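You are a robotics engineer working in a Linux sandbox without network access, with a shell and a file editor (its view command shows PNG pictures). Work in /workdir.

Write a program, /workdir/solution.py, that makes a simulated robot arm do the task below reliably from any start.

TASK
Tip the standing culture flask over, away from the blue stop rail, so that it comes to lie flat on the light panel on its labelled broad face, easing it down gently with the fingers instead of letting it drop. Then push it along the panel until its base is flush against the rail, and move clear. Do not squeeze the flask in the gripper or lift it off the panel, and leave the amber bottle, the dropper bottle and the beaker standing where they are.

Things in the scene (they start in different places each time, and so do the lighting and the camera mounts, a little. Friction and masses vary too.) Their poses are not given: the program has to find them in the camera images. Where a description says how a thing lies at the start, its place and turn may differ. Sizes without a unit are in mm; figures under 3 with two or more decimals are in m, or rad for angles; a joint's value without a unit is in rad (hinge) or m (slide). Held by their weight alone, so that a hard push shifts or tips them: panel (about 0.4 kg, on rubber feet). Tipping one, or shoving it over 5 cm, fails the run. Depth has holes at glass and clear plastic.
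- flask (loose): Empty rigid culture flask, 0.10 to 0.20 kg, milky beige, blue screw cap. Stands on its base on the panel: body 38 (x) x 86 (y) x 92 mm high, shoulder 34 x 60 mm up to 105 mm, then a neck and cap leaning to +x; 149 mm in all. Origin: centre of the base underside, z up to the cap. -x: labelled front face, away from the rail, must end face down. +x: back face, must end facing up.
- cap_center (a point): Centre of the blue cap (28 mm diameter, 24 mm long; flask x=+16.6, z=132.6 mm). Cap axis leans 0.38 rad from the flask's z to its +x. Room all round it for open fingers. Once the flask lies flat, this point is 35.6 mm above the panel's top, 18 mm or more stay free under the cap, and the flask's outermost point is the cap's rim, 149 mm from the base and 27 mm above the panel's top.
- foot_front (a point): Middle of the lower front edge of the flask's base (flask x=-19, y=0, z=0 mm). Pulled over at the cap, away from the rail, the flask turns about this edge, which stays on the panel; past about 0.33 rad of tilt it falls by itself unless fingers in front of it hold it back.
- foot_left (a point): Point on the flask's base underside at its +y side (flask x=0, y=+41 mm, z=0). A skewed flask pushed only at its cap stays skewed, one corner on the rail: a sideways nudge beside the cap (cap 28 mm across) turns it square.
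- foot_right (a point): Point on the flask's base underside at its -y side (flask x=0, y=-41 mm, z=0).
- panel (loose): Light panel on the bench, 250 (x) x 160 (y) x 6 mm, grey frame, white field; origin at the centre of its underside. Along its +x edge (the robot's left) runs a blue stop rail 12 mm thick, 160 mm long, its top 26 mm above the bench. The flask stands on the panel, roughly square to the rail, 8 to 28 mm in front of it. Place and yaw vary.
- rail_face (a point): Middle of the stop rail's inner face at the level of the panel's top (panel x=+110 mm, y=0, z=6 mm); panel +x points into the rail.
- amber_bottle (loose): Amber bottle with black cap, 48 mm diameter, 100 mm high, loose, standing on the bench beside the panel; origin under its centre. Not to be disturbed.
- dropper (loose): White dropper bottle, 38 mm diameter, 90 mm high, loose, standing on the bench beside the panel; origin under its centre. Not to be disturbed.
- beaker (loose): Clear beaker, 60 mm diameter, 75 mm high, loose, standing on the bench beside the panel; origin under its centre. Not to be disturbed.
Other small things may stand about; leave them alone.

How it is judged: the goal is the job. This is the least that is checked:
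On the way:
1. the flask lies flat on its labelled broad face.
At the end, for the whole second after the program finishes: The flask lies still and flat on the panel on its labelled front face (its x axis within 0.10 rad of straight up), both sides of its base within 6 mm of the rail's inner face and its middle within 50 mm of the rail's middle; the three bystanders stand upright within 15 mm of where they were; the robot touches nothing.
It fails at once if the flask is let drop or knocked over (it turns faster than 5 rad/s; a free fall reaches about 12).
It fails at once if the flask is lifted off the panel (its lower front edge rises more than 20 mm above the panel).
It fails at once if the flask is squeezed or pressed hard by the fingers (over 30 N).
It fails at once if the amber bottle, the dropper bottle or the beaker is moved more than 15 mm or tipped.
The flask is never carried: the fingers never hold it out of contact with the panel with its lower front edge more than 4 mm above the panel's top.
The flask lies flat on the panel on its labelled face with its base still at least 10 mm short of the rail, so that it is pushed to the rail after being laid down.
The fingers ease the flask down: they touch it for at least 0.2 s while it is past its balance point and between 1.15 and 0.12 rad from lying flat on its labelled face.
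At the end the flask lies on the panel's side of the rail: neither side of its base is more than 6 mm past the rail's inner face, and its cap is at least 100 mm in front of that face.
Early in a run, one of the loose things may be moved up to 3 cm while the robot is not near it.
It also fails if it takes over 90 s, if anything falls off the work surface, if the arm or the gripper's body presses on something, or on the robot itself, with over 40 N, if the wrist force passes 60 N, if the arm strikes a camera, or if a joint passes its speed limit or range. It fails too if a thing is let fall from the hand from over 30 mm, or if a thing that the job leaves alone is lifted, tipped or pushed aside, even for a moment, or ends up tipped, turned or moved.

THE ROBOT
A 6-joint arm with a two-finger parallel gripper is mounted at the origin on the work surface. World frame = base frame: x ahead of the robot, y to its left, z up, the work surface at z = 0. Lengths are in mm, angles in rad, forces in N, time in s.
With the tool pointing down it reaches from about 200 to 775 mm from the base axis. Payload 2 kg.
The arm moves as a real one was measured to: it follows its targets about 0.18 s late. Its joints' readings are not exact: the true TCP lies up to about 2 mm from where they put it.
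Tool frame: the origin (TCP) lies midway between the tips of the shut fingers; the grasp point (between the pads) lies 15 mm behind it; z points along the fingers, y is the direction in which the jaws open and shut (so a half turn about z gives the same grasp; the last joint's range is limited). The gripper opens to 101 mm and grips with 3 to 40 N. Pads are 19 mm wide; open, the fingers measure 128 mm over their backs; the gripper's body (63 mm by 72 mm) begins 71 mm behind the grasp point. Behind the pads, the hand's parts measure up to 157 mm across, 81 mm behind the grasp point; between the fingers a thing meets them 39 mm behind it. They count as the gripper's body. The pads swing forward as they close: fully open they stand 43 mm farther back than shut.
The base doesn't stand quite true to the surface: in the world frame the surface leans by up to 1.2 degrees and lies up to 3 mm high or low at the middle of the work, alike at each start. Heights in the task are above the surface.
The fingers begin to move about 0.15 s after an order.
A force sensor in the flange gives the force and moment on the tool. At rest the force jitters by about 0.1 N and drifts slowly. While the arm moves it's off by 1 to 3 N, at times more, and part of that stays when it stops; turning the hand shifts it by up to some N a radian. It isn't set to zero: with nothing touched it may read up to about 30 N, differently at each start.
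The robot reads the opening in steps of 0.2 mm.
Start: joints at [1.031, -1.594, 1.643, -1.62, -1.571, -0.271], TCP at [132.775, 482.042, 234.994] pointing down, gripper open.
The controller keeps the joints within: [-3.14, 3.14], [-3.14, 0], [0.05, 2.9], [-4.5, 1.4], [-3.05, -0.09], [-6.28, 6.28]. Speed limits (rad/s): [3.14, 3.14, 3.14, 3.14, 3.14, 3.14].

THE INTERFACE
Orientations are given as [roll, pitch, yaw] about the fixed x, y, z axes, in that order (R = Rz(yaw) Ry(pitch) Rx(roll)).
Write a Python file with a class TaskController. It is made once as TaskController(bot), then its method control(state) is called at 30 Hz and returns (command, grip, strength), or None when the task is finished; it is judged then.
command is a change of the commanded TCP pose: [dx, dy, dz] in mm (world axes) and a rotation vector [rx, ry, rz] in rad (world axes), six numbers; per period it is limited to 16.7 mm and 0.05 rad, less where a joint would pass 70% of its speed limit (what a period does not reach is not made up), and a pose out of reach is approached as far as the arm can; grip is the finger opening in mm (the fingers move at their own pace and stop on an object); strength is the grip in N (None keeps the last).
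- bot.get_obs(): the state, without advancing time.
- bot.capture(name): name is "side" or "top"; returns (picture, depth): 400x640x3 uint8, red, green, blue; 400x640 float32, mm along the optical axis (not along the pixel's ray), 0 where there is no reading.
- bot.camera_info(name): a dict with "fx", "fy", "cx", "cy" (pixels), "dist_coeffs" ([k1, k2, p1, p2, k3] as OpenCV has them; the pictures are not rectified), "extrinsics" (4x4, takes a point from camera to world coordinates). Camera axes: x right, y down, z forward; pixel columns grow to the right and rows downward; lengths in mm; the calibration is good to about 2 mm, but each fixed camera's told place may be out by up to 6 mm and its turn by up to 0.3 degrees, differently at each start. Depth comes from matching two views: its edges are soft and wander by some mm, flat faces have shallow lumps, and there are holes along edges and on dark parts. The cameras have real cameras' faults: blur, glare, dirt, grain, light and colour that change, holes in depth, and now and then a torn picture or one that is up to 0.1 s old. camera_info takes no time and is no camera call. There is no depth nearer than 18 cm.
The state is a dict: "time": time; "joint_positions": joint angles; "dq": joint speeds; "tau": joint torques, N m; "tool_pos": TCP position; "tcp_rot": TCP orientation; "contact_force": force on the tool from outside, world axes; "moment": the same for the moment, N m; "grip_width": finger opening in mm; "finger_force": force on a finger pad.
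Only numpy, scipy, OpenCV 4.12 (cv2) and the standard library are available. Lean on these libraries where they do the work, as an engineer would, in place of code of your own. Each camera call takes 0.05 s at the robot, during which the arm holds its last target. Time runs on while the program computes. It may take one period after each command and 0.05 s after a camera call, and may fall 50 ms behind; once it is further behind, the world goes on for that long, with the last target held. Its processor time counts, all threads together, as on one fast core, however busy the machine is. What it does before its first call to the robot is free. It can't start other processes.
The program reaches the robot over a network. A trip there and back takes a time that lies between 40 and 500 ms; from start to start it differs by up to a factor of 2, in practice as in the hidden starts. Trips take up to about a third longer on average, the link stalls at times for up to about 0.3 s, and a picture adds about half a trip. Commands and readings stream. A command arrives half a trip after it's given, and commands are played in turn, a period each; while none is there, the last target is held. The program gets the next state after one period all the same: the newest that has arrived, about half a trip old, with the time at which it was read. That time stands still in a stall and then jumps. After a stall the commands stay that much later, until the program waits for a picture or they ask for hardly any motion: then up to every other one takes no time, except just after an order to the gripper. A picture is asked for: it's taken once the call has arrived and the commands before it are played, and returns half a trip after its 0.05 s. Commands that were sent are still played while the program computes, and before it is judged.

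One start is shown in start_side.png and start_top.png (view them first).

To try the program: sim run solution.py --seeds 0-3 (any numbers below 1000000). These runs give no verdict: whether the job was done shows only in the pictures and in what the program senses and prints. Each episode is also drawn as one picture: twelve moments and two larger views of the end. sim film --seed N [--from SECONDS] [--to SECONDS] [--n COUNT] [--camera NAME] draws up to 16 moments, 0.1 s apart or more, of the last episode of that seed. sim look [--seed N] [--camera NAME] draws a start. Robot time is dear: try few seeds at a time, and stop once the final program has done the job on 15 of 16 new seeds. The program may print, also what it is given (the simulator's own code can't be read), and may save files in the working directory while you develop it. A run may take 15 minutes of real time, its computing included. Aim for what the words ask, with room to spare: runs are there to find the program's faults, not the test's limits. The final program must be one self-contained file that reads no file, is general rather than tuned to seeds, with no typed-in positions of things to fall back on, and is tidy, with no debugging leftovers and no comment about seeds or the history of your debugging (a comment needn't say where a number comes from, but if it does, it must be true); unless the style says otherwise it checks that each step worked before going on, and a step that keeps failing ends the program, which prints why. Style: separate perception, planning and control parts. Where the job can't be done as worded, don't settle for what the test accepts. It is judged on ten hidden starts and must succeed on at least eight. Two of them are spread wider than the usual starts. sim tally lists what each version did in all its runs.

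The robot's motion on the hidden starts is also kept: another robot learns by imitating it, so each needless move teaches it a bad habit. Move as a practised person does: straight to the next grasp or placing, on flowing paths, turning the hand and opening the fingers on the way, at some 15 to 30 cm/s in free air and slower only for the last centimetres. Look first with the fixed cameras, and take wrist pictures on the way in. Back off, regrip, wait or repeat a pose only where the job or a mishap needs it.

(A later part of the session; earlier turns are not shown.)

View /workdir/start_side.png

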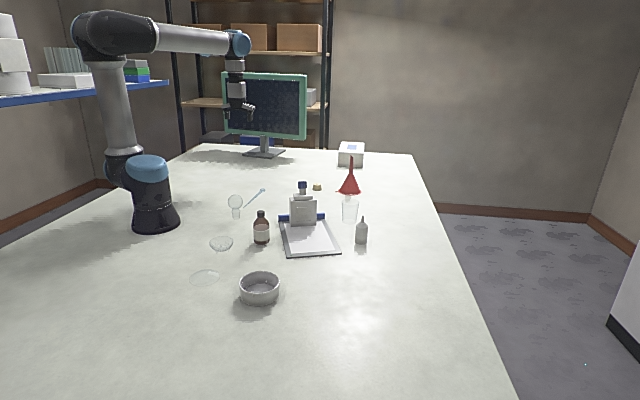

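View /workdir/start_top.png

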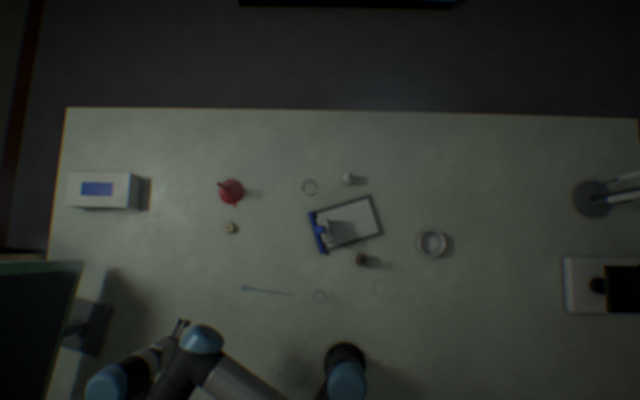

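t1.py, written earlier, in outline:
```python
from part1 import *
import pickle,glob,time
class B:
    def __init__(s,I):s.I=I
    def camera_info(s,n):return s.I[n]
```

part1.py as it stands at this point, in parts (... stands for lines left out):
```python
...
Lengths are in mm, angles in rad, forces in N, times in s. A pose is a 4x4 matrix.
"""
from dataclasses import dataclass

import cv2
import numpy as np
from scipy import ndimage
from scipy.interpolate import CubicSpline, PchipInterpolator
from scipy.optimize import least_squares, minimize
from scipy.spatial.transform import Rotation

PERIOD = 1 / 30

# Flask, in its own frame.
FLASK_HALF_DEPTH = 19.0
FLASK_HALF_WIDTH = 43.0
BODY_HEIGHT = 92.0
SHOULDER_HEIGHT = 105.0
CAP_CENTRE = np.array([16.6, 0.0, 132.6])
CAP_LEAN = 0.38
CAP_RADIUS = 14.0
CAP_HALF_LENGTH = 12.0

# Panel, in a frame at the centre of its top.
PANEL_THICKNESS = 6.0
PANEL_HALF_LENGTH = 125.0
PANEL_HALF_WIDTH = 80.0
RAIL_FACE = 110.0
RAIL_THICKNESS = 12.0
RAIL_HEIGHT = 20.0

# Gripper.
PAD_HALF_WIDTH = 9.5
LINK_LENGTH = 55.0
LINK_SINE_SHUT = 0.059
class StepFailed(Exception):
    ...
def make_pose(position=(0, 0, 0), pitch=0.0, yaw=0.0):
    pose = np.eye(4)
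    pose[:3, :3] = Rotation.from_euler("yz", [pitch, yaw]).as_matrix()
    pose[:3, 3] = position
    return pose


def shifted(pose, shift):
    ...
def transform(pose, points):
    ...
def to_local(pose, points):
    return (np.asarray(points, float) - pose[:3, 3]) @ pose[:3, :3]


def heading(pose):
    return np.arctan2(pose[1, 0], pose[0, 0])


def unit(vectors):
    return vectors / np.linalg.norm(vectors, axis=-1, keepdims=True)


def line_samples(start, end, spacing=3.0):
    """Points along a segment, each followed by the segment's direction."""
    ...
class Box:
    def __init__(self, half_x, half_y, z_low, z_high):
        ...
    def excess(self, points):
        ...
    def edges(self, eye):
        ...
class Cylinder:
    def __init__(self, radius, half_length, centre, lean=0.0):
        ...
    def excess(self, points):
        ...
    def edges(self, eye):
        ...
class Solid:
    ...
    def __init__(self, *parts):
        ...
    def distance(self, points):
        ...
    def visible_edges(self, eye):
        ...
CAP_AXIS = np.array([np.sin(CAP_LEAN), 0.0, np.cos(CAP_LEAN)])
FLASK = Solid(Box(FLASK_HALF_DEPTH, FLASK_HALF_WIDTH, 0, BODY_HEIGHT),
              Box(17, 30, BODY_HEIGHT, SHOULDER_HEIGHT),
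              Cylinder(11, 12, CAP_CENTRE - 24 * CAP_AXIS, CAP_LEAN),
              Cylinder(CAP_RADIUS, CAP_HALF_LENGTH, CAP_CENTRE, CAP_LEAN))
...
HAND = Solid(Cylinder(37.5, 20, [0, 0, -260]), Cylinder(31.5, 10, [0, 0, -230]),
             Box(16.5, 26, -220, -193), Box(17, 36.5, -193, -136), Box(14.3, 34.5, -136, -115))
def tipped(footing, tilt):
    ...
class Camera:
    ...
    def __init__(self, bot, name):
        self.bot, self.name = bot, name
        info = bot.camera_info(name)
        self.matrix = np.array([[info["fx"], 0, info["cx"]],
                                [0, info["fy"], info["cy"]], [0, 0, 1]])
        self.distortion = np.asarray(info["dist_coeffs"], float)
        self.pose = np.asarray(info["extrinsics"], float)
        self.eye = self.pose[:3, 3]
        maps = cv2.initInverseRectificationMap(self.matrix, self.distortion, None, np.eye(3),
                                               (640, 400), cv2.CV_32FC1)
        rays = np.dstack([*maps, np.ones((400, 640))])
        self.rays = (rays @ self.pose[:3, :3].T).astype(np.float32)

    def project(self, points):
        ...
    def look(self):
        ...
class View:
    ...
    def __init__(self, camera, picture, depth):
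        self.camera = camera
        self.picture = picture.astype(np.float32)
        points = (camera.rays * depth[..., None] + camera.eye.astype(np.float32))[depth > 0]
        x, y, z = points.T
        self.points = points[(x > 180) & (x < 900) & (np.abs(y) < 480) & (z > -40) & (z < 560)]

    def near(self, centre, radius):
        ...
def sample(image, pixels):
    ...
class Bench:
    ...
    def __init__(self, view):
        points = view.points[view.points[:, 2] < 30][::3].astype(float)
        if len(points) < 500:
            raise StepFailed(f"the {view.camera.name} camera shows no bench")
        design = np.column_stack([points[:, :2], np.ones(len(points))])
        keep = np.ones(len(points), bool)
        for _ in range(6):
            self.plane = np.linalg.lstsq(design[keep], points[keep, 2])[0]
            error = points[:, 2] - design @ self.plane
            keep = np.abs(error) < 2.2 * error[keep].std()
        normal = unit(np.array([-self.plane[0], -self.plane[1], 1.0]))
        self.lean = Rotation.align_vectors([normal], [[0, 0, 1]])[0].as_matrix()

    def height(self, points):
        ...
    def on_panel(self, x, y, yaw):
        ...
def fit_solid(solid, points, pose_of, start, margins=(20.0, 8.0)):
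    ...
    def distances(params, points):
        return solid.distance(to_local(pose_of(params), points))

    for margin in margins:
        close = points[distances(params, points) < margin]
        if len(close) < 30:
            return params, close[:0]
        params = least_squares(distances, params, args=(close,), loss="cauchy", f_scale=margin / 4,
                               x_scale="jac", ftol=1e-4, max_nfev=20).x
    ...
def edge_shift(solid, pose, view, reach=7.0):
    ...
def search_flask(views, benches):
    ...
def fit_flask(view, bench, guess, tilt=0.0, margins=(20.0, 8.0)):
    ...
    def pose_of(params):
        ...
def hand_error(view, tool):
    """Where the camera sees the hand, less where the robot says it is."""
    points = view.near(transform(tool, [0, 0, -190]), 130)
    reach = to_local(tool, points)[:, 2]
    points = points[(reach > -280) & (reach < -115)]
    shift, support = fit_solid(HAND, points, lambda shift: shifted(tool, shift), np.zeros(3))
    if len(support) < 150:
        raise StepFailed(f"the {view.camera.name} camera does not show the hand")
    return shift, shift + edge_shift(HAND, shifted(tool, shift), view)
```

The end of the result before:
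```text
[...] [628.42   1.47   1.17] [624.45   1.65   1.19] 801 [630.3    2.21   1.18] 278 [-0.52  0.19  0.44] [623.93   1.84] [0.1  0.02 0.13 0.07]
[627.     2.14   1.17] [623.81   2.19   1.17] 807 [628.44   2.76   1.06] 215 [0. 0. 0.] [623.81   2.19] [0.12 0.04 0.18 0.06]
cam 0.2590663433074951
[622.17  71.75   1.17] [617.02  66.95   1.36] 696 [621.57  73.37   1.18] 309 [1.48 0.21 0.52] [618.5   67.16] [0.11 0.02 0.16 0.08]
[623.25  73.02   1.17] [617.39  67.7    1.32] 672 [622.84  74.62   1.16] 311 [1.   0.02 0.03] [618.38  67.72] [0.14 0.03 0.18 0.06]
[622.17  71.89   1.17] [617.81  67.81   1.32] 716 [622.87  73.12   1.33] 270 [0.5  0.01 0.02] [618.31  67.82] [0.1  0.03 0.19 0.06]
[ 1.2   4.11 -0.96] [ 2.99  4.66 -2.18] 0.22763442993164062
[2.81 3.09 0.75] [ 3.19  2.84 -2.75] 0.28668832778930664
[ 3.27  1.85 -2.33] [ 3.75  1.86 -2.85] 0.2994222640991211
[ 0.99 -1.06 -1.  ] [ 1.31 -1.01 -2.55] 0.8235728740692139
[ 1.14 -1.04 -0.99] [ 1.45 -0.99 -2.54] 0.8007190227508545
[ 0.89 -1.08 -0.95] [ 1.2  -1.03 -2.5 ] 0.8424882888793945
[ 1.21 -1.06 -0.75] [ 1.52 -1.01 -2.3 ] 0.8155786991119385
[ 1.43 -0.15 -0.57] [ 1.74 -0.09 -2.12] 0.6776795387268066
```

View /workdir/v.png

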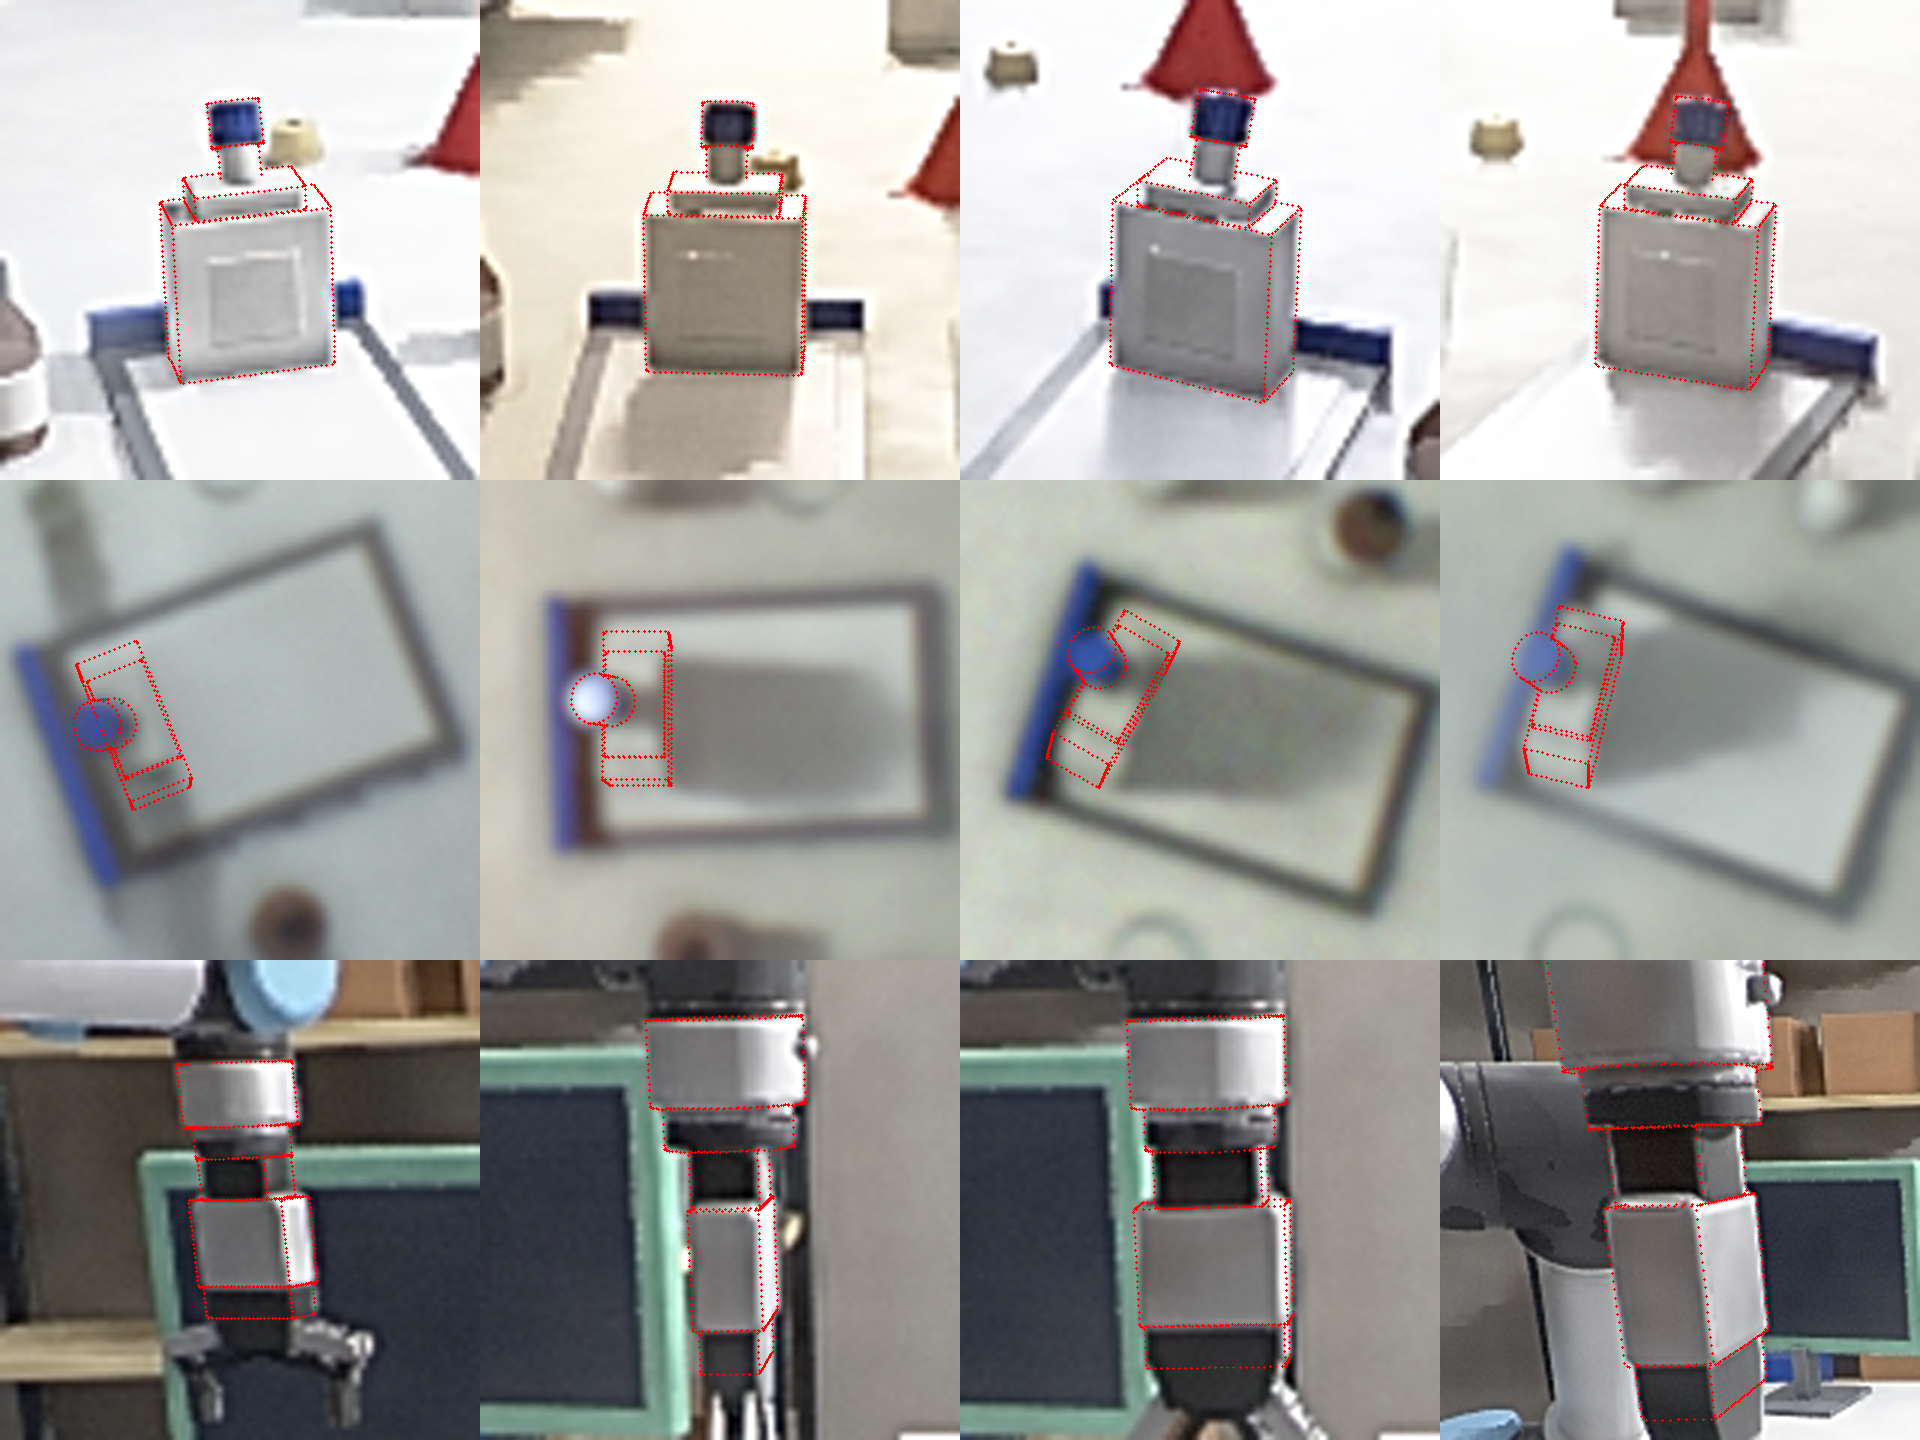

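```bash
cd /workdir; cat > t2.py <<'E'
from t1 import *
T=[]
for f in sorted(glob.glob('data/g*.pkl')):
    d=pickle.load(open(f,'rb'));cams=[Camera(B({n:d[n+'_info']}),n) for n in('side','top')]
    V=[View(c,*d[c.name][0]) for c in cams];Bn=[Bench(v) for v in V];g=search_flask(V,Bn);a,_=fit_flask(V[0],Bn[0],g)
    v=V[1];L=np.log(v.picture[...,1]+5)
    ring=lambda x0,x1,h:np.vstack([line_samples([x0,s*h,0],[100,s*h,0]) for s in(1,-1)]+[line_samples([x0,-70,0],[x0,70,0]),line_samples([x1,-70,20],[x1,70,20])])[:,:3]
    P=[ring(-119,116,74),ring(-119-12,116+12,86),ring(-119+12,116-22,62)]
    def cost(p):
        q=Bn[1].on_panel(p[0],p[1],p[2]/100);s=sample(L,v.camera.project(transform(q,np.vstack(P)))[None])[0]
        n=np.cumsum([len(k) for k in P]);s=np.split(s,n[:2]);return 2*s[0].mean()-s[1].mean()-s[2].mean()
    r=min((minimize(cost,x0,method='Nelder-Mead',options=dict(initial_simplex=x0+np.vstack([[0,0,0],5*np.eye(3)]))) for x0 in [np.array([a[0]-73*np.cos(a[2])+dx,a[1]-73*np.sin(a[2]),100*a[2]+dy]) for dx in(-15,0,15) for dy in (-8,8)]),key=lambda r:r.fun)
    q=Bn[1].on_panel(r.x[0],r.x[1],r.x[2]/100);print(r.x,r.fun,a,to_local(q,Bn[0].on_panel(*a)[:3,3]))
    row=[]
    for v,bn in((V[1],Bn[1]),(V[0],Bn[0])):
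        x,y=np.meshgrid(np.arange(-450,450)/3,np.arange(-300,300)/3);q=bn.on_panel(r.x[0],r.x[1],r.x[2]/100)
        im=cv2.remap(v.picture,v.camera.project(transform(q,np.stack([x,y,0*x],-1).reshape(-1,3))).reshape(600,900,2).astype(np.float32),None,cv2.INTER_CUBIC)[...,::-1]
        im=np.clip(im*170/np.median(im),0,255).astype(np.uint8)
        if v is V[1]:
            print(' x-',im[200:400,30:150:6,1].mean(0).round());print(' y-',im[20:140:6,120:220,1].mean(1).round());print(' y+',im[580:460:-6,120:220,1].mean(1).round())
        im[::30,::3]=(0,255,0);im[::3,::30]=(0,255,0);row.append(im[60-30:570])
    T.append(np.hstack(row))
cv2.imwrite('v.png',np.vstack(T))
E
python3 t2.py
```

View /workdir/v.png

```text
[502.48  29.12 190.81] -0.7399625778198242 [487.56  88.94   1.92] [61.37 -5.71 -1.86]
 x- [185. 184. 182. 178. 172. 163. 151. 138. 125. 113. 104. 101. 104. 113. 126. 142. 157. 170. 179. 185.]
 y- [195. 194. 191. 186. 177. 167. 155. 141. 129. 120. 118. 124. 135. 150. 164. 175. 181. 185. 187. 187.]
 y+ [168. 162. 154. 144. 133. 122. 112. 104.  98.  95.  95.  99. 106. 118. 132. 147. 161. 171. 177. 181.]
[482.63  45.23 163.8 ] -0.7416586875915527 [481.15 120.67   1.57] [ 75.32  -3.62 -11.95]
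 x- [182. 179. 175. 170. 164. 157. 150. 141. 132. 123. 116. 112. 109. 109. 112. 119. 131. 146. 162. 175.]
 y- [192. 191. 188. 184. 177. 168. 156. 144. 133. 125. 121. 126. 135. 151. 166. 183. 193. 202. 206. 208.]
 y+ [189. 188. 184. 181. 173. 165. 153. 142. 131. 124. 121. 124. 131. 143. 156. 170. 179. 187. 190. 190.]
[613.4  -73.27 126.44] -0.9975805282592773 [623.87   1.93   1.17] [74.87 12.7   0.05]
 x- [208. 206. 203. 199. 193. 184. 172. 157. 139. 121. 108.  99.  98. 105. 120. 141. 163. 184. 201. 211.]
 y- [209. 207. 203. 196. 184. 170. 153. 134. 116. 104. 100. 103. 113. 127. 142. 155. 163. 169. 171. 171.]
 y+ [225. 222. 218. 212. 202. 188. 171. 151. 133. 118. 112. 116. 130. 149. 171. 191. 207. 218. 224. 227.]
[609.45  -7.06 120.94] -0.6928853988647461 [617.02  66.95   1.36] [71.88 19.07 -2.72]
 x- [185. 182. 179. 174. 167. 158. 148. 137. 127. 118. 112. 109. 109. 114. 125. 142. 163. 183. 200. 211.]
 y- [169. 166. 163. 159. 152. 143. 133. 123. 114. 108. 108. 113. 123. 139. 157. 173. 185. 194. 199. 202.]
 y+ [190. 189. 186. 181. 173. 163. 150. 138. 127. 119. 116. 120. 131. 146. 164. 181. 195. 203. 207. 209.]
```

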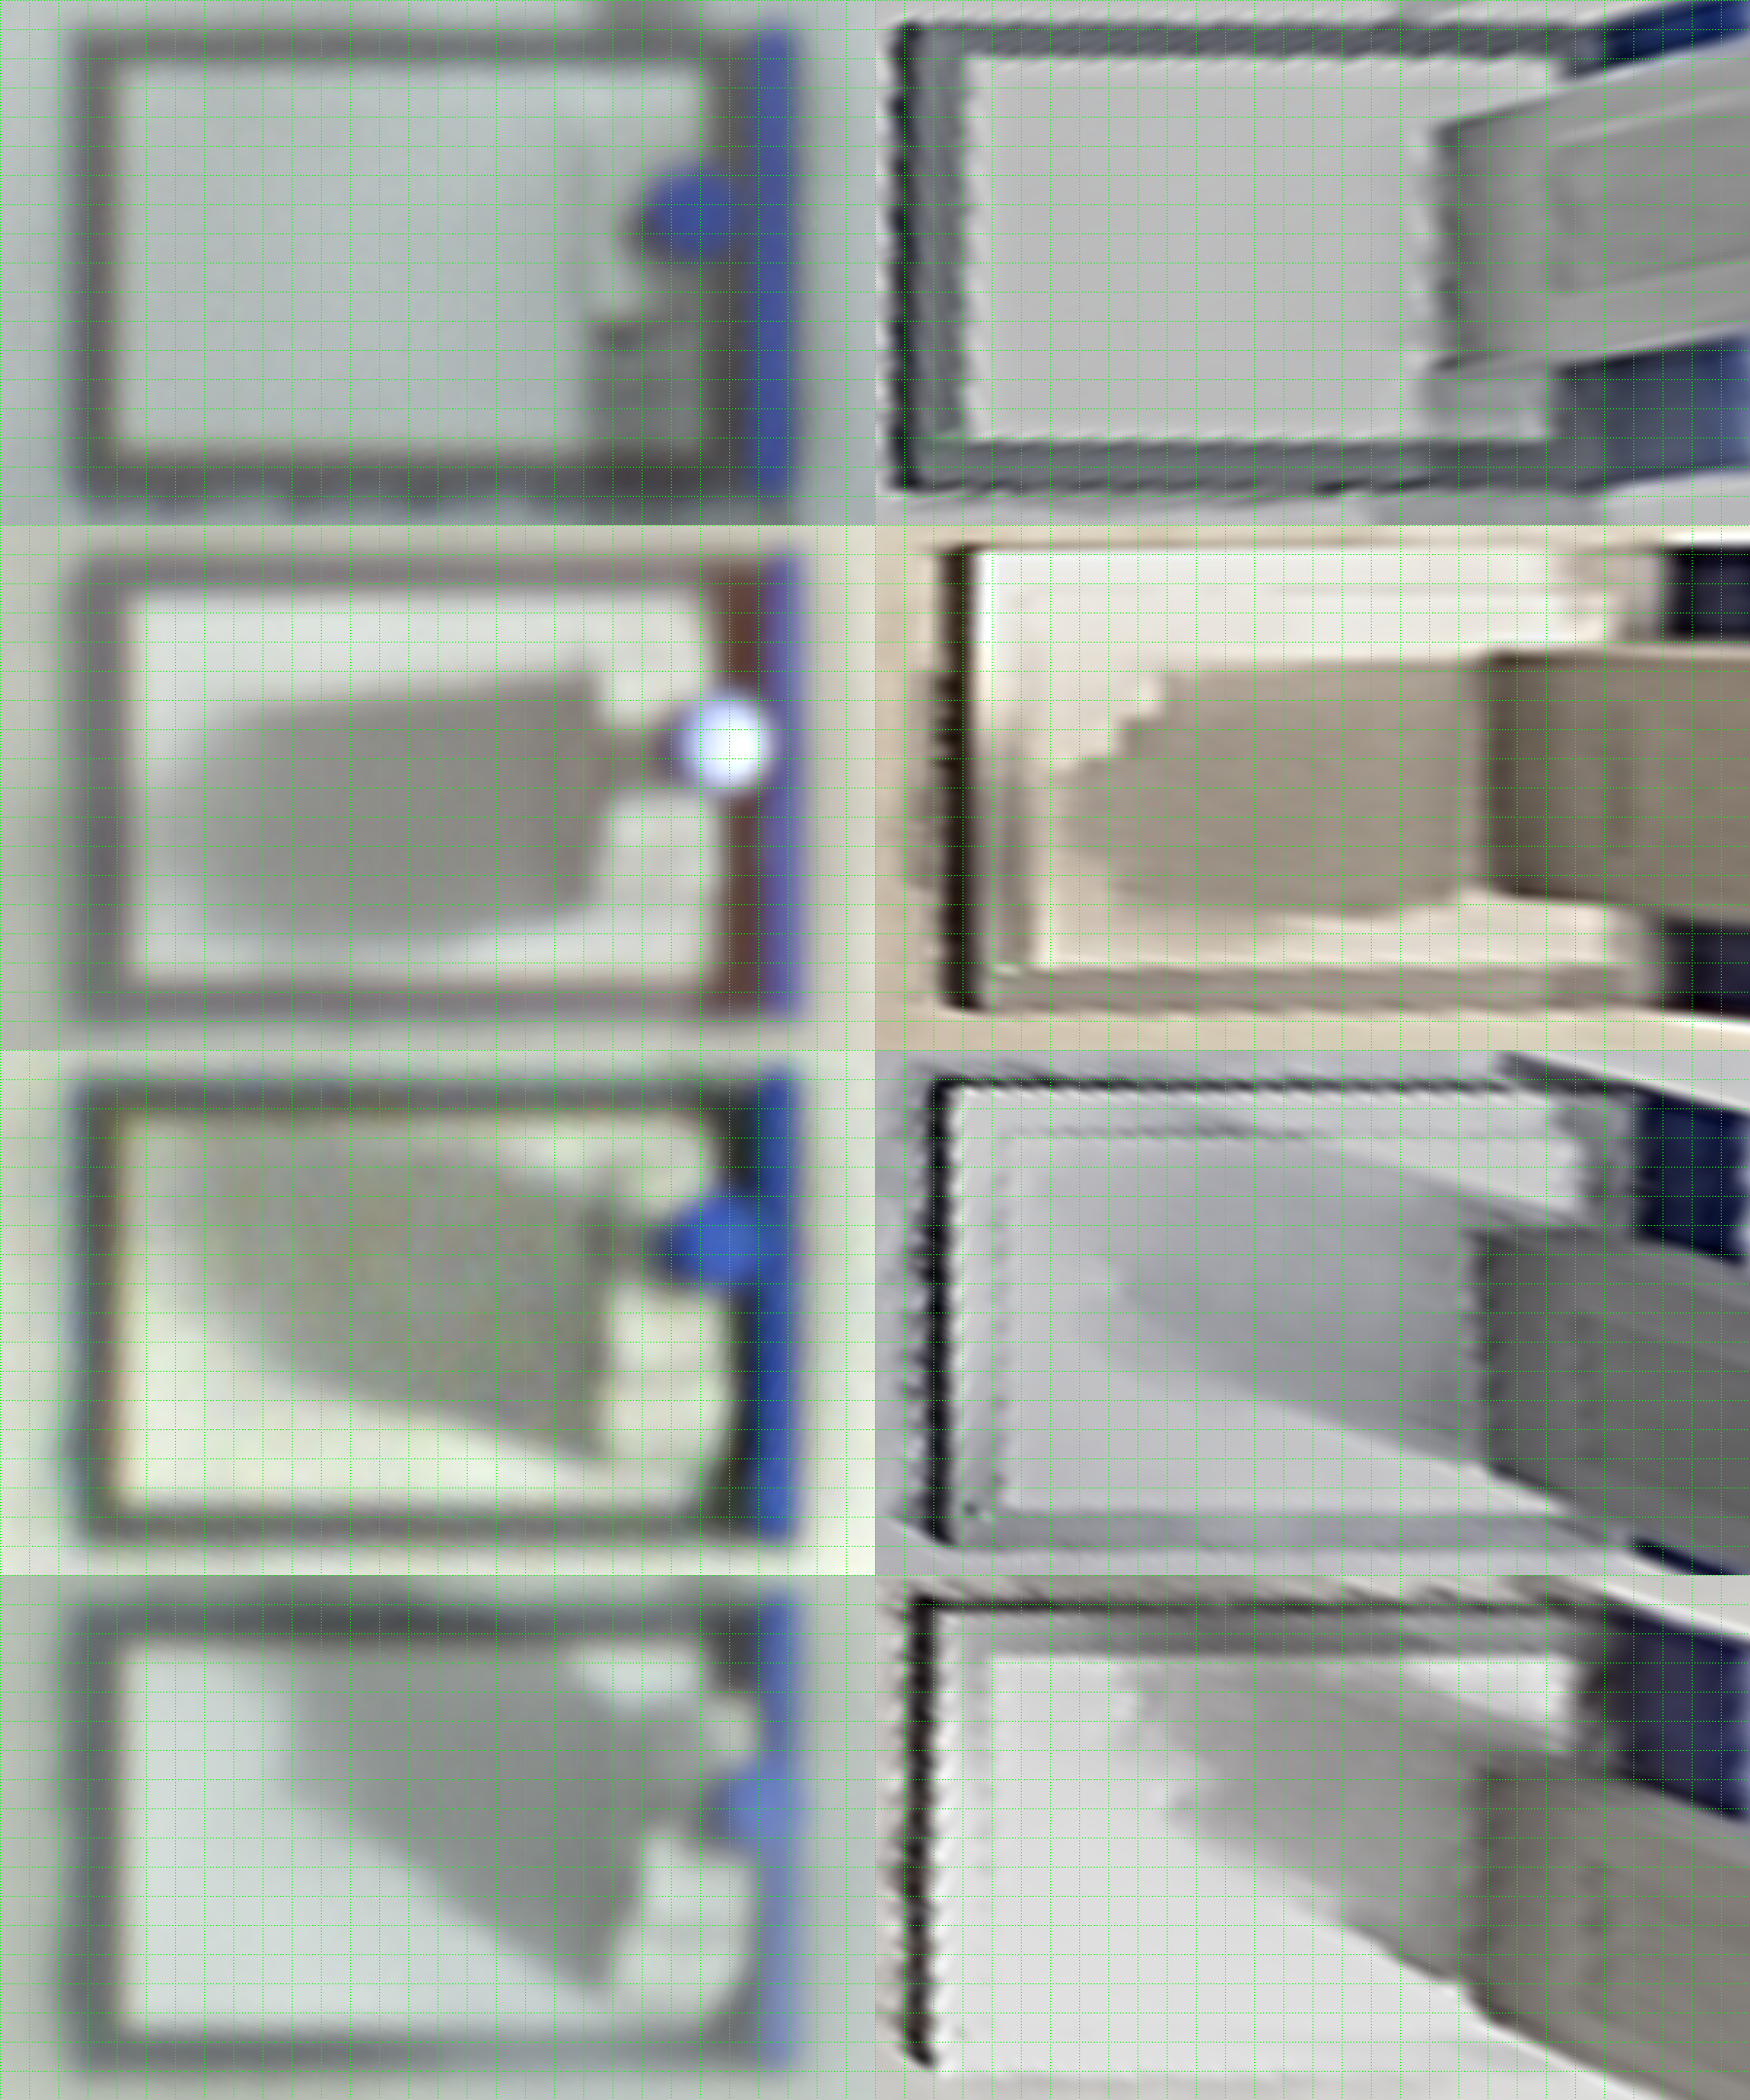

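```bash
cd /workdir; python3 - <<'E'
s=open('part1.py').read()
s=s.replace("from scipy.interpolate import CubicSpline, PchipInterpolator\n","from scipy.interpolate import interp1d\n")
s=s.replace('''    pose = np.eye(4)
    pose[:3, :3] = Rotation.from_euler("yz", [pitch, yaw]).as_matrix()
    pose[:3, 3] = position
    return pose
''','''    """Turned by pitch about y, then by yaw about z."""
    cp, sp, cy, sy = np.cos(pitch), np.sin(pitch), np.cos(yaw), np.sin(yaw)
    return np.array([[cy * cp, -sy, cy * sp, position[0]],
                     [sy * cp, cy, sy * sp, position[1]],
                     [-sp, 0.0, cp, position[2]],
                     [0.0, 0.0, 0.0, 1.0]])
''')
s=s.replace('''        maps = cv2.initInverseRectificationMap(self.matrix, self.distortion, None, np.eye(3),
                                               (640, 400), cv2.CV_32FC1)
        rays = np.dstack([*maps, np.ones((400, 640))])
        self.rays = (rays @ self.pose[:3, :3].T).astype(np.float32)
''','''        # Rays vary smoothly, so they are undistorted on a coarse grid and interpolated.
        grid = np.dstack(np.meshgrid(np.arange(-4.5, 648, 8), np.arange(-4.5, 408, 8)))
        coarse = cv2.undistortPoints(grid.reshape(-1, 1, 2), self.matrix, self.distortion)
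        coarse = np.dstack([coarse.reshape(grid.shape), np.ones(grid.shape[:2])])
        coarse = (coarse @ self.pose[:3, :3].T).astype(np.float32)
        self.rays = cv2.resize(coarse, None, fx=8, fy=8)[8:-8, 8:-8]
''')
s=s.replace('''        points = (camera.rays * depth[..., None] + camera.eye.astype(np.float32))[depth > 0]
        x, y, z = points.T
        self.points = points[(x > 180) & (x < 900) & (np.abs(y) < 480) & (z > -40) & (z < 560)]
''','''        points = cv2.add(camera.rays * depth[..., None], (*camera.eye, 0))
        inside = (cv2.inRange(points, *WORKSPACE) > 0) & (depth > 0)
        self.points = points[inside]
''')
s=s.replace('PERIOD = 1 / 30\n','PERIOD = 1 / 30\nWORKSPACE = ((50, -480, -40), (900, 580, 560))\n')
s=s.replace("[::3].astype(float)","[::7].astype(float)")
s=s.replace("points = view.points[view.points[:, 2] < 30]","points = view.near(np.array([500.0, 0.0]), 380)\n        points = points[points[:, 2] < 30]")
s=s.replace("    return shift, shift + edge_shift","    return shift + edge_shift")
s=s.replace("        params = least_squares(distances, params, args=(close,), loss=\"cauchy\", f_scale=margin / 4,\n                               x_scale=\"jac\", ftol=1e-4, max_nfev=20).x",
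"        params = least_squares(distances, params, args=(close,), loss=\"cauchy\", f_scale=margin / 4,\n                               x_scale=\"jac\", ftol=1e-3, max_nfev=15).x")
open('part1.py','w').write(s)
E
cat > part2.py <<'E'


def fit_panel(view, bench, guess):
    """The panel's pose from its dark frame and blue rail, searched around the pose guess."""
    def stripe(start, end, across):
        line = line_samples(start, end, 6.0)[:, :3]
        return np.stack([line, line + across, line - across])

    frame_x, frame_y = PANEL_HALF_LENGTH - FRAME_WIDTH / 2, PANEL_HALF_WIDTH - FRAME_WIDTH / 2
    rail_x = RAIL_FACE + RAIL_THICKNESS / 2
    frame = np.hstack([stripe([-105, frame_y, 0], [90, frame_y, 0], [0, 13, 0]),
                       stripe([-105, -frame_y, 0], [90, -frame_y, 0], [0, 13, 0]),
                       stripe([-frame_x, -60, 0], [-frame_x, 60, 0], [13, 0, 0])])
    rail = stripe([rail_x, -75, RAIL_HEIGHT], [rail_x, 75, RAIL_HEIGHT], [12, 0, 0])
    red, green, blue = cv2.split(cv2.log(cv2.GaussianBlur(view.picture, None, 0.6) + 8))
    darkness, blueness = -green, blue - (red + green) / 2

    def ridge(image, stripes, shifts, turn):
        """How much the stripes stand out from both their flanks, for each shift."""
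        world = transform(guess @ make_pose(yaw=turn), stripes.reshape(-1, 3))
        moves = view.camera.project(transform(guess, np.vstack([shifts, np.zeros(3)])))
        pixels = view.camera.project(world) + (moves[:-1] - moves[-1])[:, None]
        middle, left, right = np.split(sample(image, pixels), 3, axis=1)
        both_sides = 0.5 * (middle - np.maximum(left, right) + middle - (left + right) / 2)
        return np.tanh(both_sides / 0.5).mean(axis=1)

    def score(shifts, turn):
        return ridge(darkness, frame, shifts, turn) + 0.6 * ridge(blueness, rail, shifts, turn)

    steps = np.arange(-60, 61, 5.0)
    shifts = np.dstack(np.meshgrid(steps, steps, [0.0])).reshape(-1, 3)
    turns = np.arange(-0.36, 0.37, 0.06)
    scores = np.array([score(shifts, turn) for turn in turns])
    i, j = np.unravel_index(np.argmax(scores), scores.shape)
    start = np.array([*shifts[j, :2], 100 * turns[i]])
    best = minimize(lambda p: -score([[p[0], p[1], 0]], p[2] / 100)[0], start, method="Nelder-Mead",
                    options={"initial_simplex": start + 3 * np.eye(4, 3), "xatol": 0.15})
    if -best.fun < 0.2:
        raise StepFailed("the panel's frame and rail are not to be seen around the flask")
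    x, y, _ = transform(guess, [best.x[0], best.x[1], 0])
    return bench.on_panel(x, y, heading(guess) + best.x[2] / 100)


class Perception:
    """Finds the flask and the panel in the robot's frame.

    The side camera's mounting error is taken from where it sees the hand, and the top
    camera's from where both cameras see the standing flask."""

    def __init__(self, bot):
        self.bot = bot
        self.side, self.top = Camera(bot, "side"), Camera(bot, "top")
        self.side_bench = self.top_bench = None
        self.side_error = self.top_less_side = None

    @property
    def top_error(self):
        return self.side_error + self.top_less_side

    def survey(self):
        """The standing flask's footing and the panel's pose, from both cameras."""
        side, top = self.side.look(), self.top.look()
        self.side_bench, self.top_bench = Bench(side), Bench(top)
        guess = search_flask([side, top], [self.side_bench, self.top_bench])
        footing = self.standing_flask(side, guess)
        in_side = shifted(footing, self.side_error)
        params, support = fit_flask(top, self.top_bench, planar(in_side))
        in_top = self.top_bench.on_panel(*params)
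        self.top_less_side = in_top[:3, 3] - in_side[:3, 3]
        if support < 80 or np.linalg.norm(self.top_less_side) > 25:
            raise StepFailed("the two cameras disagree on where the flask stands")
        guess = self.top_bench.on_panel(*params[:2], heading(footing)) @ make_pose([-73, 0, 0])
        return footing, shifted(fit_panel(top, self.top_bench, guess), -self.top_error)

    def standing_flask(self, view, guess):
        params, support = fit_flask(view, self.side_bench, guess)
        if support < 250:
            raise StepFailed("the side camera does not show the flask standing")
        footing = self.side_bench.on_panel(*params)
        self.side_error = hand_error(view, tool_pose(self.bot.get_obs()))
        return shifted(footing, edge_shift(FLASK, footing, view) - self.side_error)

    def recheck_standing(self):
        """The standing flask's footing from a new side picture."""
        view = self.side.look()
        return self.standing_flask(view, search_flask([view], [self.side_bench]))

    def lying_flask(self, footing, panel):
        """The lying flask's footing and the panel's pose, near where they are expected."""
        view = self.top.look()
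        params, support = fit_flask(view, self.top_bench, planar(shifted(footing, self.top_error)),
                                    tilt=np.pi / 2)
        if support < 250:
            raise StepFailed("the top camera does not show the flask lying flat on the panel")
        panel = fit_panel(view, self.top_bench, shifted(panel, self.top_error))
        return (shifted(self.top_bench.on_panel(*params), -self.top_error),
                shifted(panel, -self.top_error))


# ======================================================================================
# Planning
# ======================================================================================

ENTRY_OPENING = 56.0
CAGE_OPENING = 39.0       # wider than the cap at every angle, so it is never squeezed
FORK_OPENING = 36.0       # clears the cap and covers both shoulders
HAND_TILT = 0.92          # of the hand from the vertical once the flask lies flat
TURN_CLEARANCE = 22.0     # from the cap's centre to the fingertips while the hand turns
PUSH_HEIGHT = 12.0        # of the fingertips above the panel
CREEP_MARGIN = 6.0        # either side of where the rail is expected

TRANSIT_SPEED = 280.0
NEAR_SPEED = 110.0
PUSH_SPEED = 70.0
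CREEP_SPEED = 9.0
TURN_RATE = 1.2
# The flask's turning rate by its tilt: slow over the balance point and at touchdown.
TIPPING_RATE = ([0.0, 0.1, 0.45, 0.7, 1.25, 1.47], [0.35, 0.5, 0.5, 0.8, 0.8, 0.3])

JAWS_ALONG = np.array([[0.0, 1, 0, 0], [1, 0, 0, 0], [0, 0, -1, 0], [0, 0, 0, 1]])
JAWS_ACROSS = np.diag([1.0, -1, -1, 1])


@dataclass
class Waypoint:
    tool: np.ndarray
    opening: float
    speed: float = NEAR_SPEED    # on the way here


def waypoint(tips, opening, speed=NEAR_SPEED):
    """The waypoint that puts the fingertips' midpoint at the pose tips."""
    sine = LINK_SINE_SHUT + opening / (2 * LINK_LENGTH)
    swing = LINK_LENGTH * (np.sqrt(1 - LINK_SINE_SHUT ** 2) - np.sqrt(1 - sine ** 2))
    return Waypoint(tips @ make_pose([0, 0, swing]), opening, speed)


def trajectory(start, waypoints, blend):
    """One waypoint per period along the legs, with corners rounded over the time blend."""
    knots = [start, *waypoints]
    origin = Rotation.from_matrix(start.tool[:3, :3])
    turns = Rotation.from_matrix([knot.tool[:3, :3] for knot in knots]) * origin.inv()
    values = np.column_stack([[knot.tool[:3, 3] for knot in knots], turns.as_rotvec(),
                              [knot.opening for knot in knots]])
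    legs = np.diff(values, axis=0)
    durations = np.maximum(np.linalg.norm(legs[:, :3], axis=1) / [w.speed for w in waypoints],
                           np.linalg.norm(legs[:, 3:6], axis=1) / TURN_RATE)
    times = np.r_[0, np.cumsum(durations + 1e-6)]
    window = np.hanning(2 * round(blend / PERIOD / 2) + 3)[1:-1]
    clock = np.arange(-(len(window) // 2), times[-1] / PERIOD + len(window) // 2 + 1) * PERIOD
    samples = interp1d(times, values, axis=0)(np.clip(clock, 0, times[-1]))
    samples = ndimage.convolve1d(samples, window / window.sum(), axis=0, mode="nearest")[1:]
    tools = np.tile(np.eye(4), (len(samples), 1, 1))
    tools[:, :3, :3] = (Rotation.from_rotvec(samples[:, 3:6]) * origin).as_matrix()
    tools[:, :3, 3] = samples[:, :3]
    return [Waypoint(tool, opening) for tool, opening in zip(tools, samples[:, 6])]


def at_cap(footing, tilt, hand_tilt, depth, sideways=0.0):
    """Fingertips reaching depth past the cap's centre, jaws in the plane of tipping."""
    centre = transform(tipped(np.eye(4), tilt), CAP_CENTRE)
    return (footing @ make_pose(centre, pitch=-hand_tilt) @ JAWS_ALONG
            @ make_pose([0, sideways, depth]))


def plan_hover(footing):
    return [waypoint(at_cap(footing, 0, 0, -42), ENTRY_OPENING, TRANSIT_SPEED)]


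def plan_lay_down(footing):
    """Down around the cap, along its arc about the flask's front edge, and out from under it."""
    path = [waypoint(at_cap(footing, 0, 0, -26), ENTRY_OPENING),
            waypoint(at_cap(footing, 0, 0, 11), ENTRY_OPENING - 6)]
    tilts = np.linspace(0, np.pi / 2, 41)
    for tilt in tilts[1:]:
        share = tilt / (np.pi / 2)
        hand_tilt = HAND_TILT * share
        opening = np.interp(tilt, [0, 0.12], [ENTRY_OPENING - 6, CAGE_OPENING])
        # Past the balance point the cap rests on the front pad, not midway between the pads.
        skew = tilt - CAP_LEAN - hand_tilt
        half_cap = CAP_RADIUS * np.cos(skew) + CAP_HALF_LENGTH * abs(np.sin(skew))
        sideways = (opening / 2 - half_cap) * np.interp(tilt, [0.3, 0.7], [0, 1])
        tips = at_cap(footing, tilt, hand_tilt, 11 - 6 * share, sideways)
        path.append(waypoint(tips, opening, 135 * np.interp(tilt, *TIPPING_RATE)))
    # The front finger leaves level with the panel, so its slope sets down a cap still on it.
    spread = (ENTRY_OPENING - CAGE_OPENING) / 2
    tips = shifted(tips @ make_pose([0, spread, 0]), -16 * footing[:3, 0])
    path.append(waypoint(tips, ENTRY_OPENING, 40.0))
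    path.append(waypoint(at_cap(footing, np.pi / 2, HAND_TILT, -TURN_CLEARANCE), ENTRY_OPENING))
    return path


def base_frame(footing):
    """Level frame at the middle of the lying flask's base, x towards the rail."""
    return footing @ make_pose([-FLASK_HALF_DEPTH, 0, 0])


def fork(base, back=0.0, height=PUSH_HEIGHT):
    """Fingertips astride the neck, back behind the shoulders of the flask lying at base."""
    return base @ make_pose([-SHOULDER_HEIGHT - PAD_HALF_WIDTH - back, 0, height]) @ JAWS_ACROSS


def base_gaps(base, panel):
    """Distances from both sides of the lying flask's base to the rail's inner face."""
    corners = transform(base, [[0, FLASK_HALF_WIDTH, 0], [0, -FLASK_HALF_WIDTH, 0]])
    return RAIL_FACE - to_local(panel, corners)[:, 0]


def goal_base(base, panel):
    """The base's frame once it is flush with the rail, straight ahead of the flask's body."""
    body = to_local(panel, transform(base, [-BODY_HEIGHT / 2, 0, 0]))
    return panel @ make_pose([RAIL_FACE, np.clip(body[1], -30, 30), 0])


def plan_push(base, goal):
    """Turn the hand over the cap, straddle the neck, square the flask and near the rail."""
    cap_back = CAP_CENTRE[2] - SHOULDER_HEIGHT - PAD_HALF_WIDTH
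    cap_height = CAP_CENTRE[0] + FLASK_HALF_DEPTH
    distance = to_local(base, goal[:3, 3])[0]
    return [waypoint(fork(base, cap_back, cap_height + TURN_CLEARANCE), ENTRY_OPENING),
            waypoint(fork(base, 13), ENTRY_OPENING - 8),
            waypoint(fork(base, 1), FORK_OPENING, 45.0),
            waypoint(fork(goal, max(0.35 * distance, CREEP_MARGIN + 1)), FORK_OPENING, PUSH_SPEED),
            waypoint(fork(goal, CREEP_MARGIN), FORK_OPENING, PUSH_SPEED / 2)]


def plan_creep(goal):
    return [waypoint(fork(goal, -CREEP_MARGIN), FORK_OPENING, CREEP_SPEED)]


def plan_retreat(goal):
    return [waypoint(fork(goal, 10, PUSH_HEIGHT + 5), ENTRY_OPENING - 8, 60.0),
            waypoint(fork(goal, 25, 70), ENTRY_OPENING, 160.0),
            waypoint(fork(goal, 70, 140), ENTRY_OPENING, TRANSIT_SPEED)]


# ======================================================================================
# Control
# ======================================================================================

GRIP_STRENGTH = 5.0
RAIL_FORCE = 2.5
ATTEMPTS = 4


class TaskController:
    def __init__(self, bot):
        self.eyes = Perception(bot)
        self.state = bot.get_obs()
        self.target = Waypoint(tool_pose(self.state), self.state["grip_width"])
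        self.job = self.run()

    def control(self, state):
        self.state = state
        try:
            return next(self.job, None)
        except StepFailed as failure:
            print(f"Stopped: {failure}.")
            return None

    def run(self):
        footing, panel = retry(self.eyes.survey)
        yield from self.follow(self.timed(plan_hover(footing), 0.7))
        yield from self.settle()
        footing = self.confirm_standing(footing)
        yield from self.follow(self.timed(plan_lay_down(footing), 0.3))
        footing, panel = retry(self.eyes.lying_flask, footing, panel)
        base = base_frame(footing)
        goal = goal_base(base, panel)
        yield from self.follow(self.timed(plan_push(base, goal), 0.4))
        yield from self.follow(self.timed(plan_creep(goal), 0.1))
        yield from self.follow(self.timed(plan_retreat(goal), 0.35))
        footing, panel = retry(self.eyes.lying_flask, goal @ make_pose([FLASK_HALF_DEPTH, 0, 0]), panel)
        print(base_gaps(base_frame(footing), panel))

    def confirm_standing(self, footing):
        """Look until two looks in a row agree: the flask may have been moved."""
        for _ in range(ATTEMPTS):
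            previous, footing = footing, retry(self.eyes.recheck_standing)
            if np.linalg.norm(footing[:3, 3] - previous[:3, 3]) < 5:
                return footing
        raise StepFailed("the flask is seen in a different place at each look")

    def timed(self, waypoints, blend):
        return trajectory(self.target, waypoints, blend)

    def step(self, point):
        move = point.tool[:3, 3] - self.target.tool[:3, 3]
        turn = Rotation.from_matrix(point.tool[:3, :3] @ self.target.tool[:3, :3].T).as_rotvec()
        self.target = point
        return np.r_[move, turn], float(point.opening), GRIP_STRENGTH

    def follow(self, points):
        for point in points:
            yield self.step(point)

    def settle(self):
        for _ in range(60):
            if np.linalg.norm(self.state["tool_pos"] - self.target.tool[:3, 3]) < 1.5:
                return
            yield self.step(self.target)
        raise StepFailed("the arm does not reach its target")


def retry(look, *args):
    """Look again if a picture is of no use; give up if that keeps happening."""
    for _ in range(ATTEMPTS - 1):
        try:
            return look(*args)
        except StepFailed as failure:
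            print(f"Looking again: {failure}.")
    return look(*args)
E
python3 - <<'E'
s=open('/workdir/part1.py').read()
s=s.replace('PANEL_HALF_WIDTH = 80.0\n','PANEL_HALF_WIDTH = 80.0\nFRAME_WIDTH = 14.0\n')
s=s.replace('''def unit(vectors):''','''def planar(pose):
    return np.array([pose[0, 3], pose[1, 3], heading(pose)])


def tool_pose(state):
    pose = make_pose(state["tool_pos"])
    pose[:3, :3] = Rotation.from_euler("xyz", state["tcp_rot"]).as_matrix()
    return pose


def unit(vectors):''')
open('/workdir/solution.py','w').write(s+open('/workdir/part2.py').read())
E
rm part1.py part2.py; sed -i 's/from part1/from solution/' t1.py
cat > t3.py <<'E'
from t1 import *
import solution as S
class FB:
    def __init__(s,d,k):s.d=d;s.k=k
    def camera_info(s,n):return s.d[n+'_info']
    def capture(s,n):return s.d[n][s.k]
    def get_obs(s):return s.d['obs']
for f in sorted(glob.glob('data/g*.pkl')):
  d=pickle.load(open(f,'rb'))
  for k in range(3):
    t=time.time();P=Perception(FB(d,k));t1=time.time();fo,pa=P.survey();t2=time.time();f2=P.recheck_standing();t3=time.time()
    print(fo[:3,3],planar(f2),planar(pa),to_local(pa,fo[:3,3]),P.side_error,P.top_error,np.diff([t,t1,t2,t3]))
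st=Waypoint(tool_pose(d['obs']),100.8)
b=base_frame(fo);g=goal_base(b,pa)
for pl,bl in((plan_hover(fo),.7),(plan_lay_down(fo),.3),(plan_push(b,g),.4),(plan_creep(g),.1),(plan_retreat(g),.35)):
    tr=trajectory(st,pl,bl);A=np.array([p.tool for p in [st]+tr]);r=Rotation.from_matrix(A[:,:3,:3])
    print(len(tr)/30,np.linalg.norm(np.diff(A[:,:3,3],axis=0),axis=1).max(),(r[1:]*r[:-1].inv()).magnitude().max(),r[-1].as_euler('xyz'),abs(A[-1]-pl[-1].tool).max());st=tr[-1]
E
OMP_NUM_THREADS=1 python3 t3.py
```

```text
[486.45  84.8    1.95] [486.04  84.64   1.92] [505.57  20.2    1.91] [67.28 -3.6   0.  ] [ 2.97  4.54 -2.44] [-2.72  7.48 -0.59] [0.02 0.76 0.33]
[486.07  83.24   1.8 ] [486.33  83.23   1.92] [506.59  15.51   1.91] [70.69 -3.41 -0.  ] [ 2.94  5.31 -2.06] [-3.76 12.01 -0.54] [0.01 0.67 0.33]
[485.44  84.78   1.93] [485.48  84.78   1.9 ] [505.03  18.85   1.91] [68.7  -3.51  0.  ] [ 3.48  3.   -1.84] [-2.3   8.77 -0.65] [0.01 0.68 0.28]
[477.89 115.49   5.68] [477.89 115.49   1.57] [477.76  46.45   1.64] [68.88 -4.77  0.  ] [ 5.28  5.6  -7.5 ] [ 4.95 -0.03  4.03] [0.02 0.64 0.33]
[478.38 114.02   5.77] [478.38 114.02   1.56] [478.17  46.21   1.64] [67.63 -4.89 -0.  ] [ 4.82  6.79 -7.62] [4.43 0.12 4.13] [0.01 0.65 0.3 ]
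[478.16 115.44   5.91] [478.17 115.45   1.62] [479.53  48.2    1.64] [67.18 -3.14  0.  ] [ 5.23  5.38 -7.82] [ 3.21 -1.89  3.94] [0.   0.62 0.33]
[621.61   3.29   5.97] [621.62   3.28   1.17] [604.99 -72.17   1.26] [76.94  7.09 -0.  ] [ 2.37 -1.5  -1.56] [ 7.67 -2.64 -1.49] [0.01 0.65 0.31]
[621.75   2.74   6.34] [621.75   2.74   1.19] [603.77 -74.26   1.26] [78.83  6.27 -0.  ] [ 2.31 -1.06 -1.74] [ 8.65 -0.59 -1.75] [0.01 0.64 0.3 ]
[621.85   3.11   6.06] [621.85   3.11   1.17] [605.97 -74.47   1.26] [78.74  8.41  0.  ] [ 2.52 -1.03 -1.61] [ 6.63 -0.42 -1.72] [0.01 0.69 0.26]
[614.26  69.79   2.29] [614.26  69.79   1.36] [601.46 -12.12   1.2 ] [81.07 17.34 -0.  ] [ 4.23 -2.71  3.56] [7.38 3.37 6.07] [0.02 0.7  0.31]
[613.84  71.99   2.53] [613.96  71.96   1.32] [599.76 -11.35   1.2 ] [82.85 16.73  0.  ] [ 4.53 -4.21  3.23] [9.03 2.58 5.85] [0.01 0.72 0.28]
[614.35  70.21   1.77] [614.35  70.36   1.32] [600.44 -11.85   1.2 ] [81.59 16.47 -0.  ] [ 4.02 -2.53  3.54] [8.54 3.   6.13] [0.   0.59 0.31]
2.933333333333333 9.333329198608117 0.023453626777591163 [ 3.13 -0.01  2.89] 1.1102230246251565e-16
3.7333333333333334 3.666655070589756 0.01720410000981738 [ 2.21 -0.01  2.89] 1.4210854715202004e-14
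3.3 3.635033227232363 0.0399999728688831 [-3.14 -0.01  1.2 ] 2.220446049250313e-16
1.5 0.29999977500022806 2.2207890752336404e-16 [-3.14 -0.01  1.2 ] 1.1368683772161603e-13
1.2333333333333334 9.129032256347372 2.220501105709316e-16 [-3.14 -0.01  1.2 ] 2.220446049250313e-16
```

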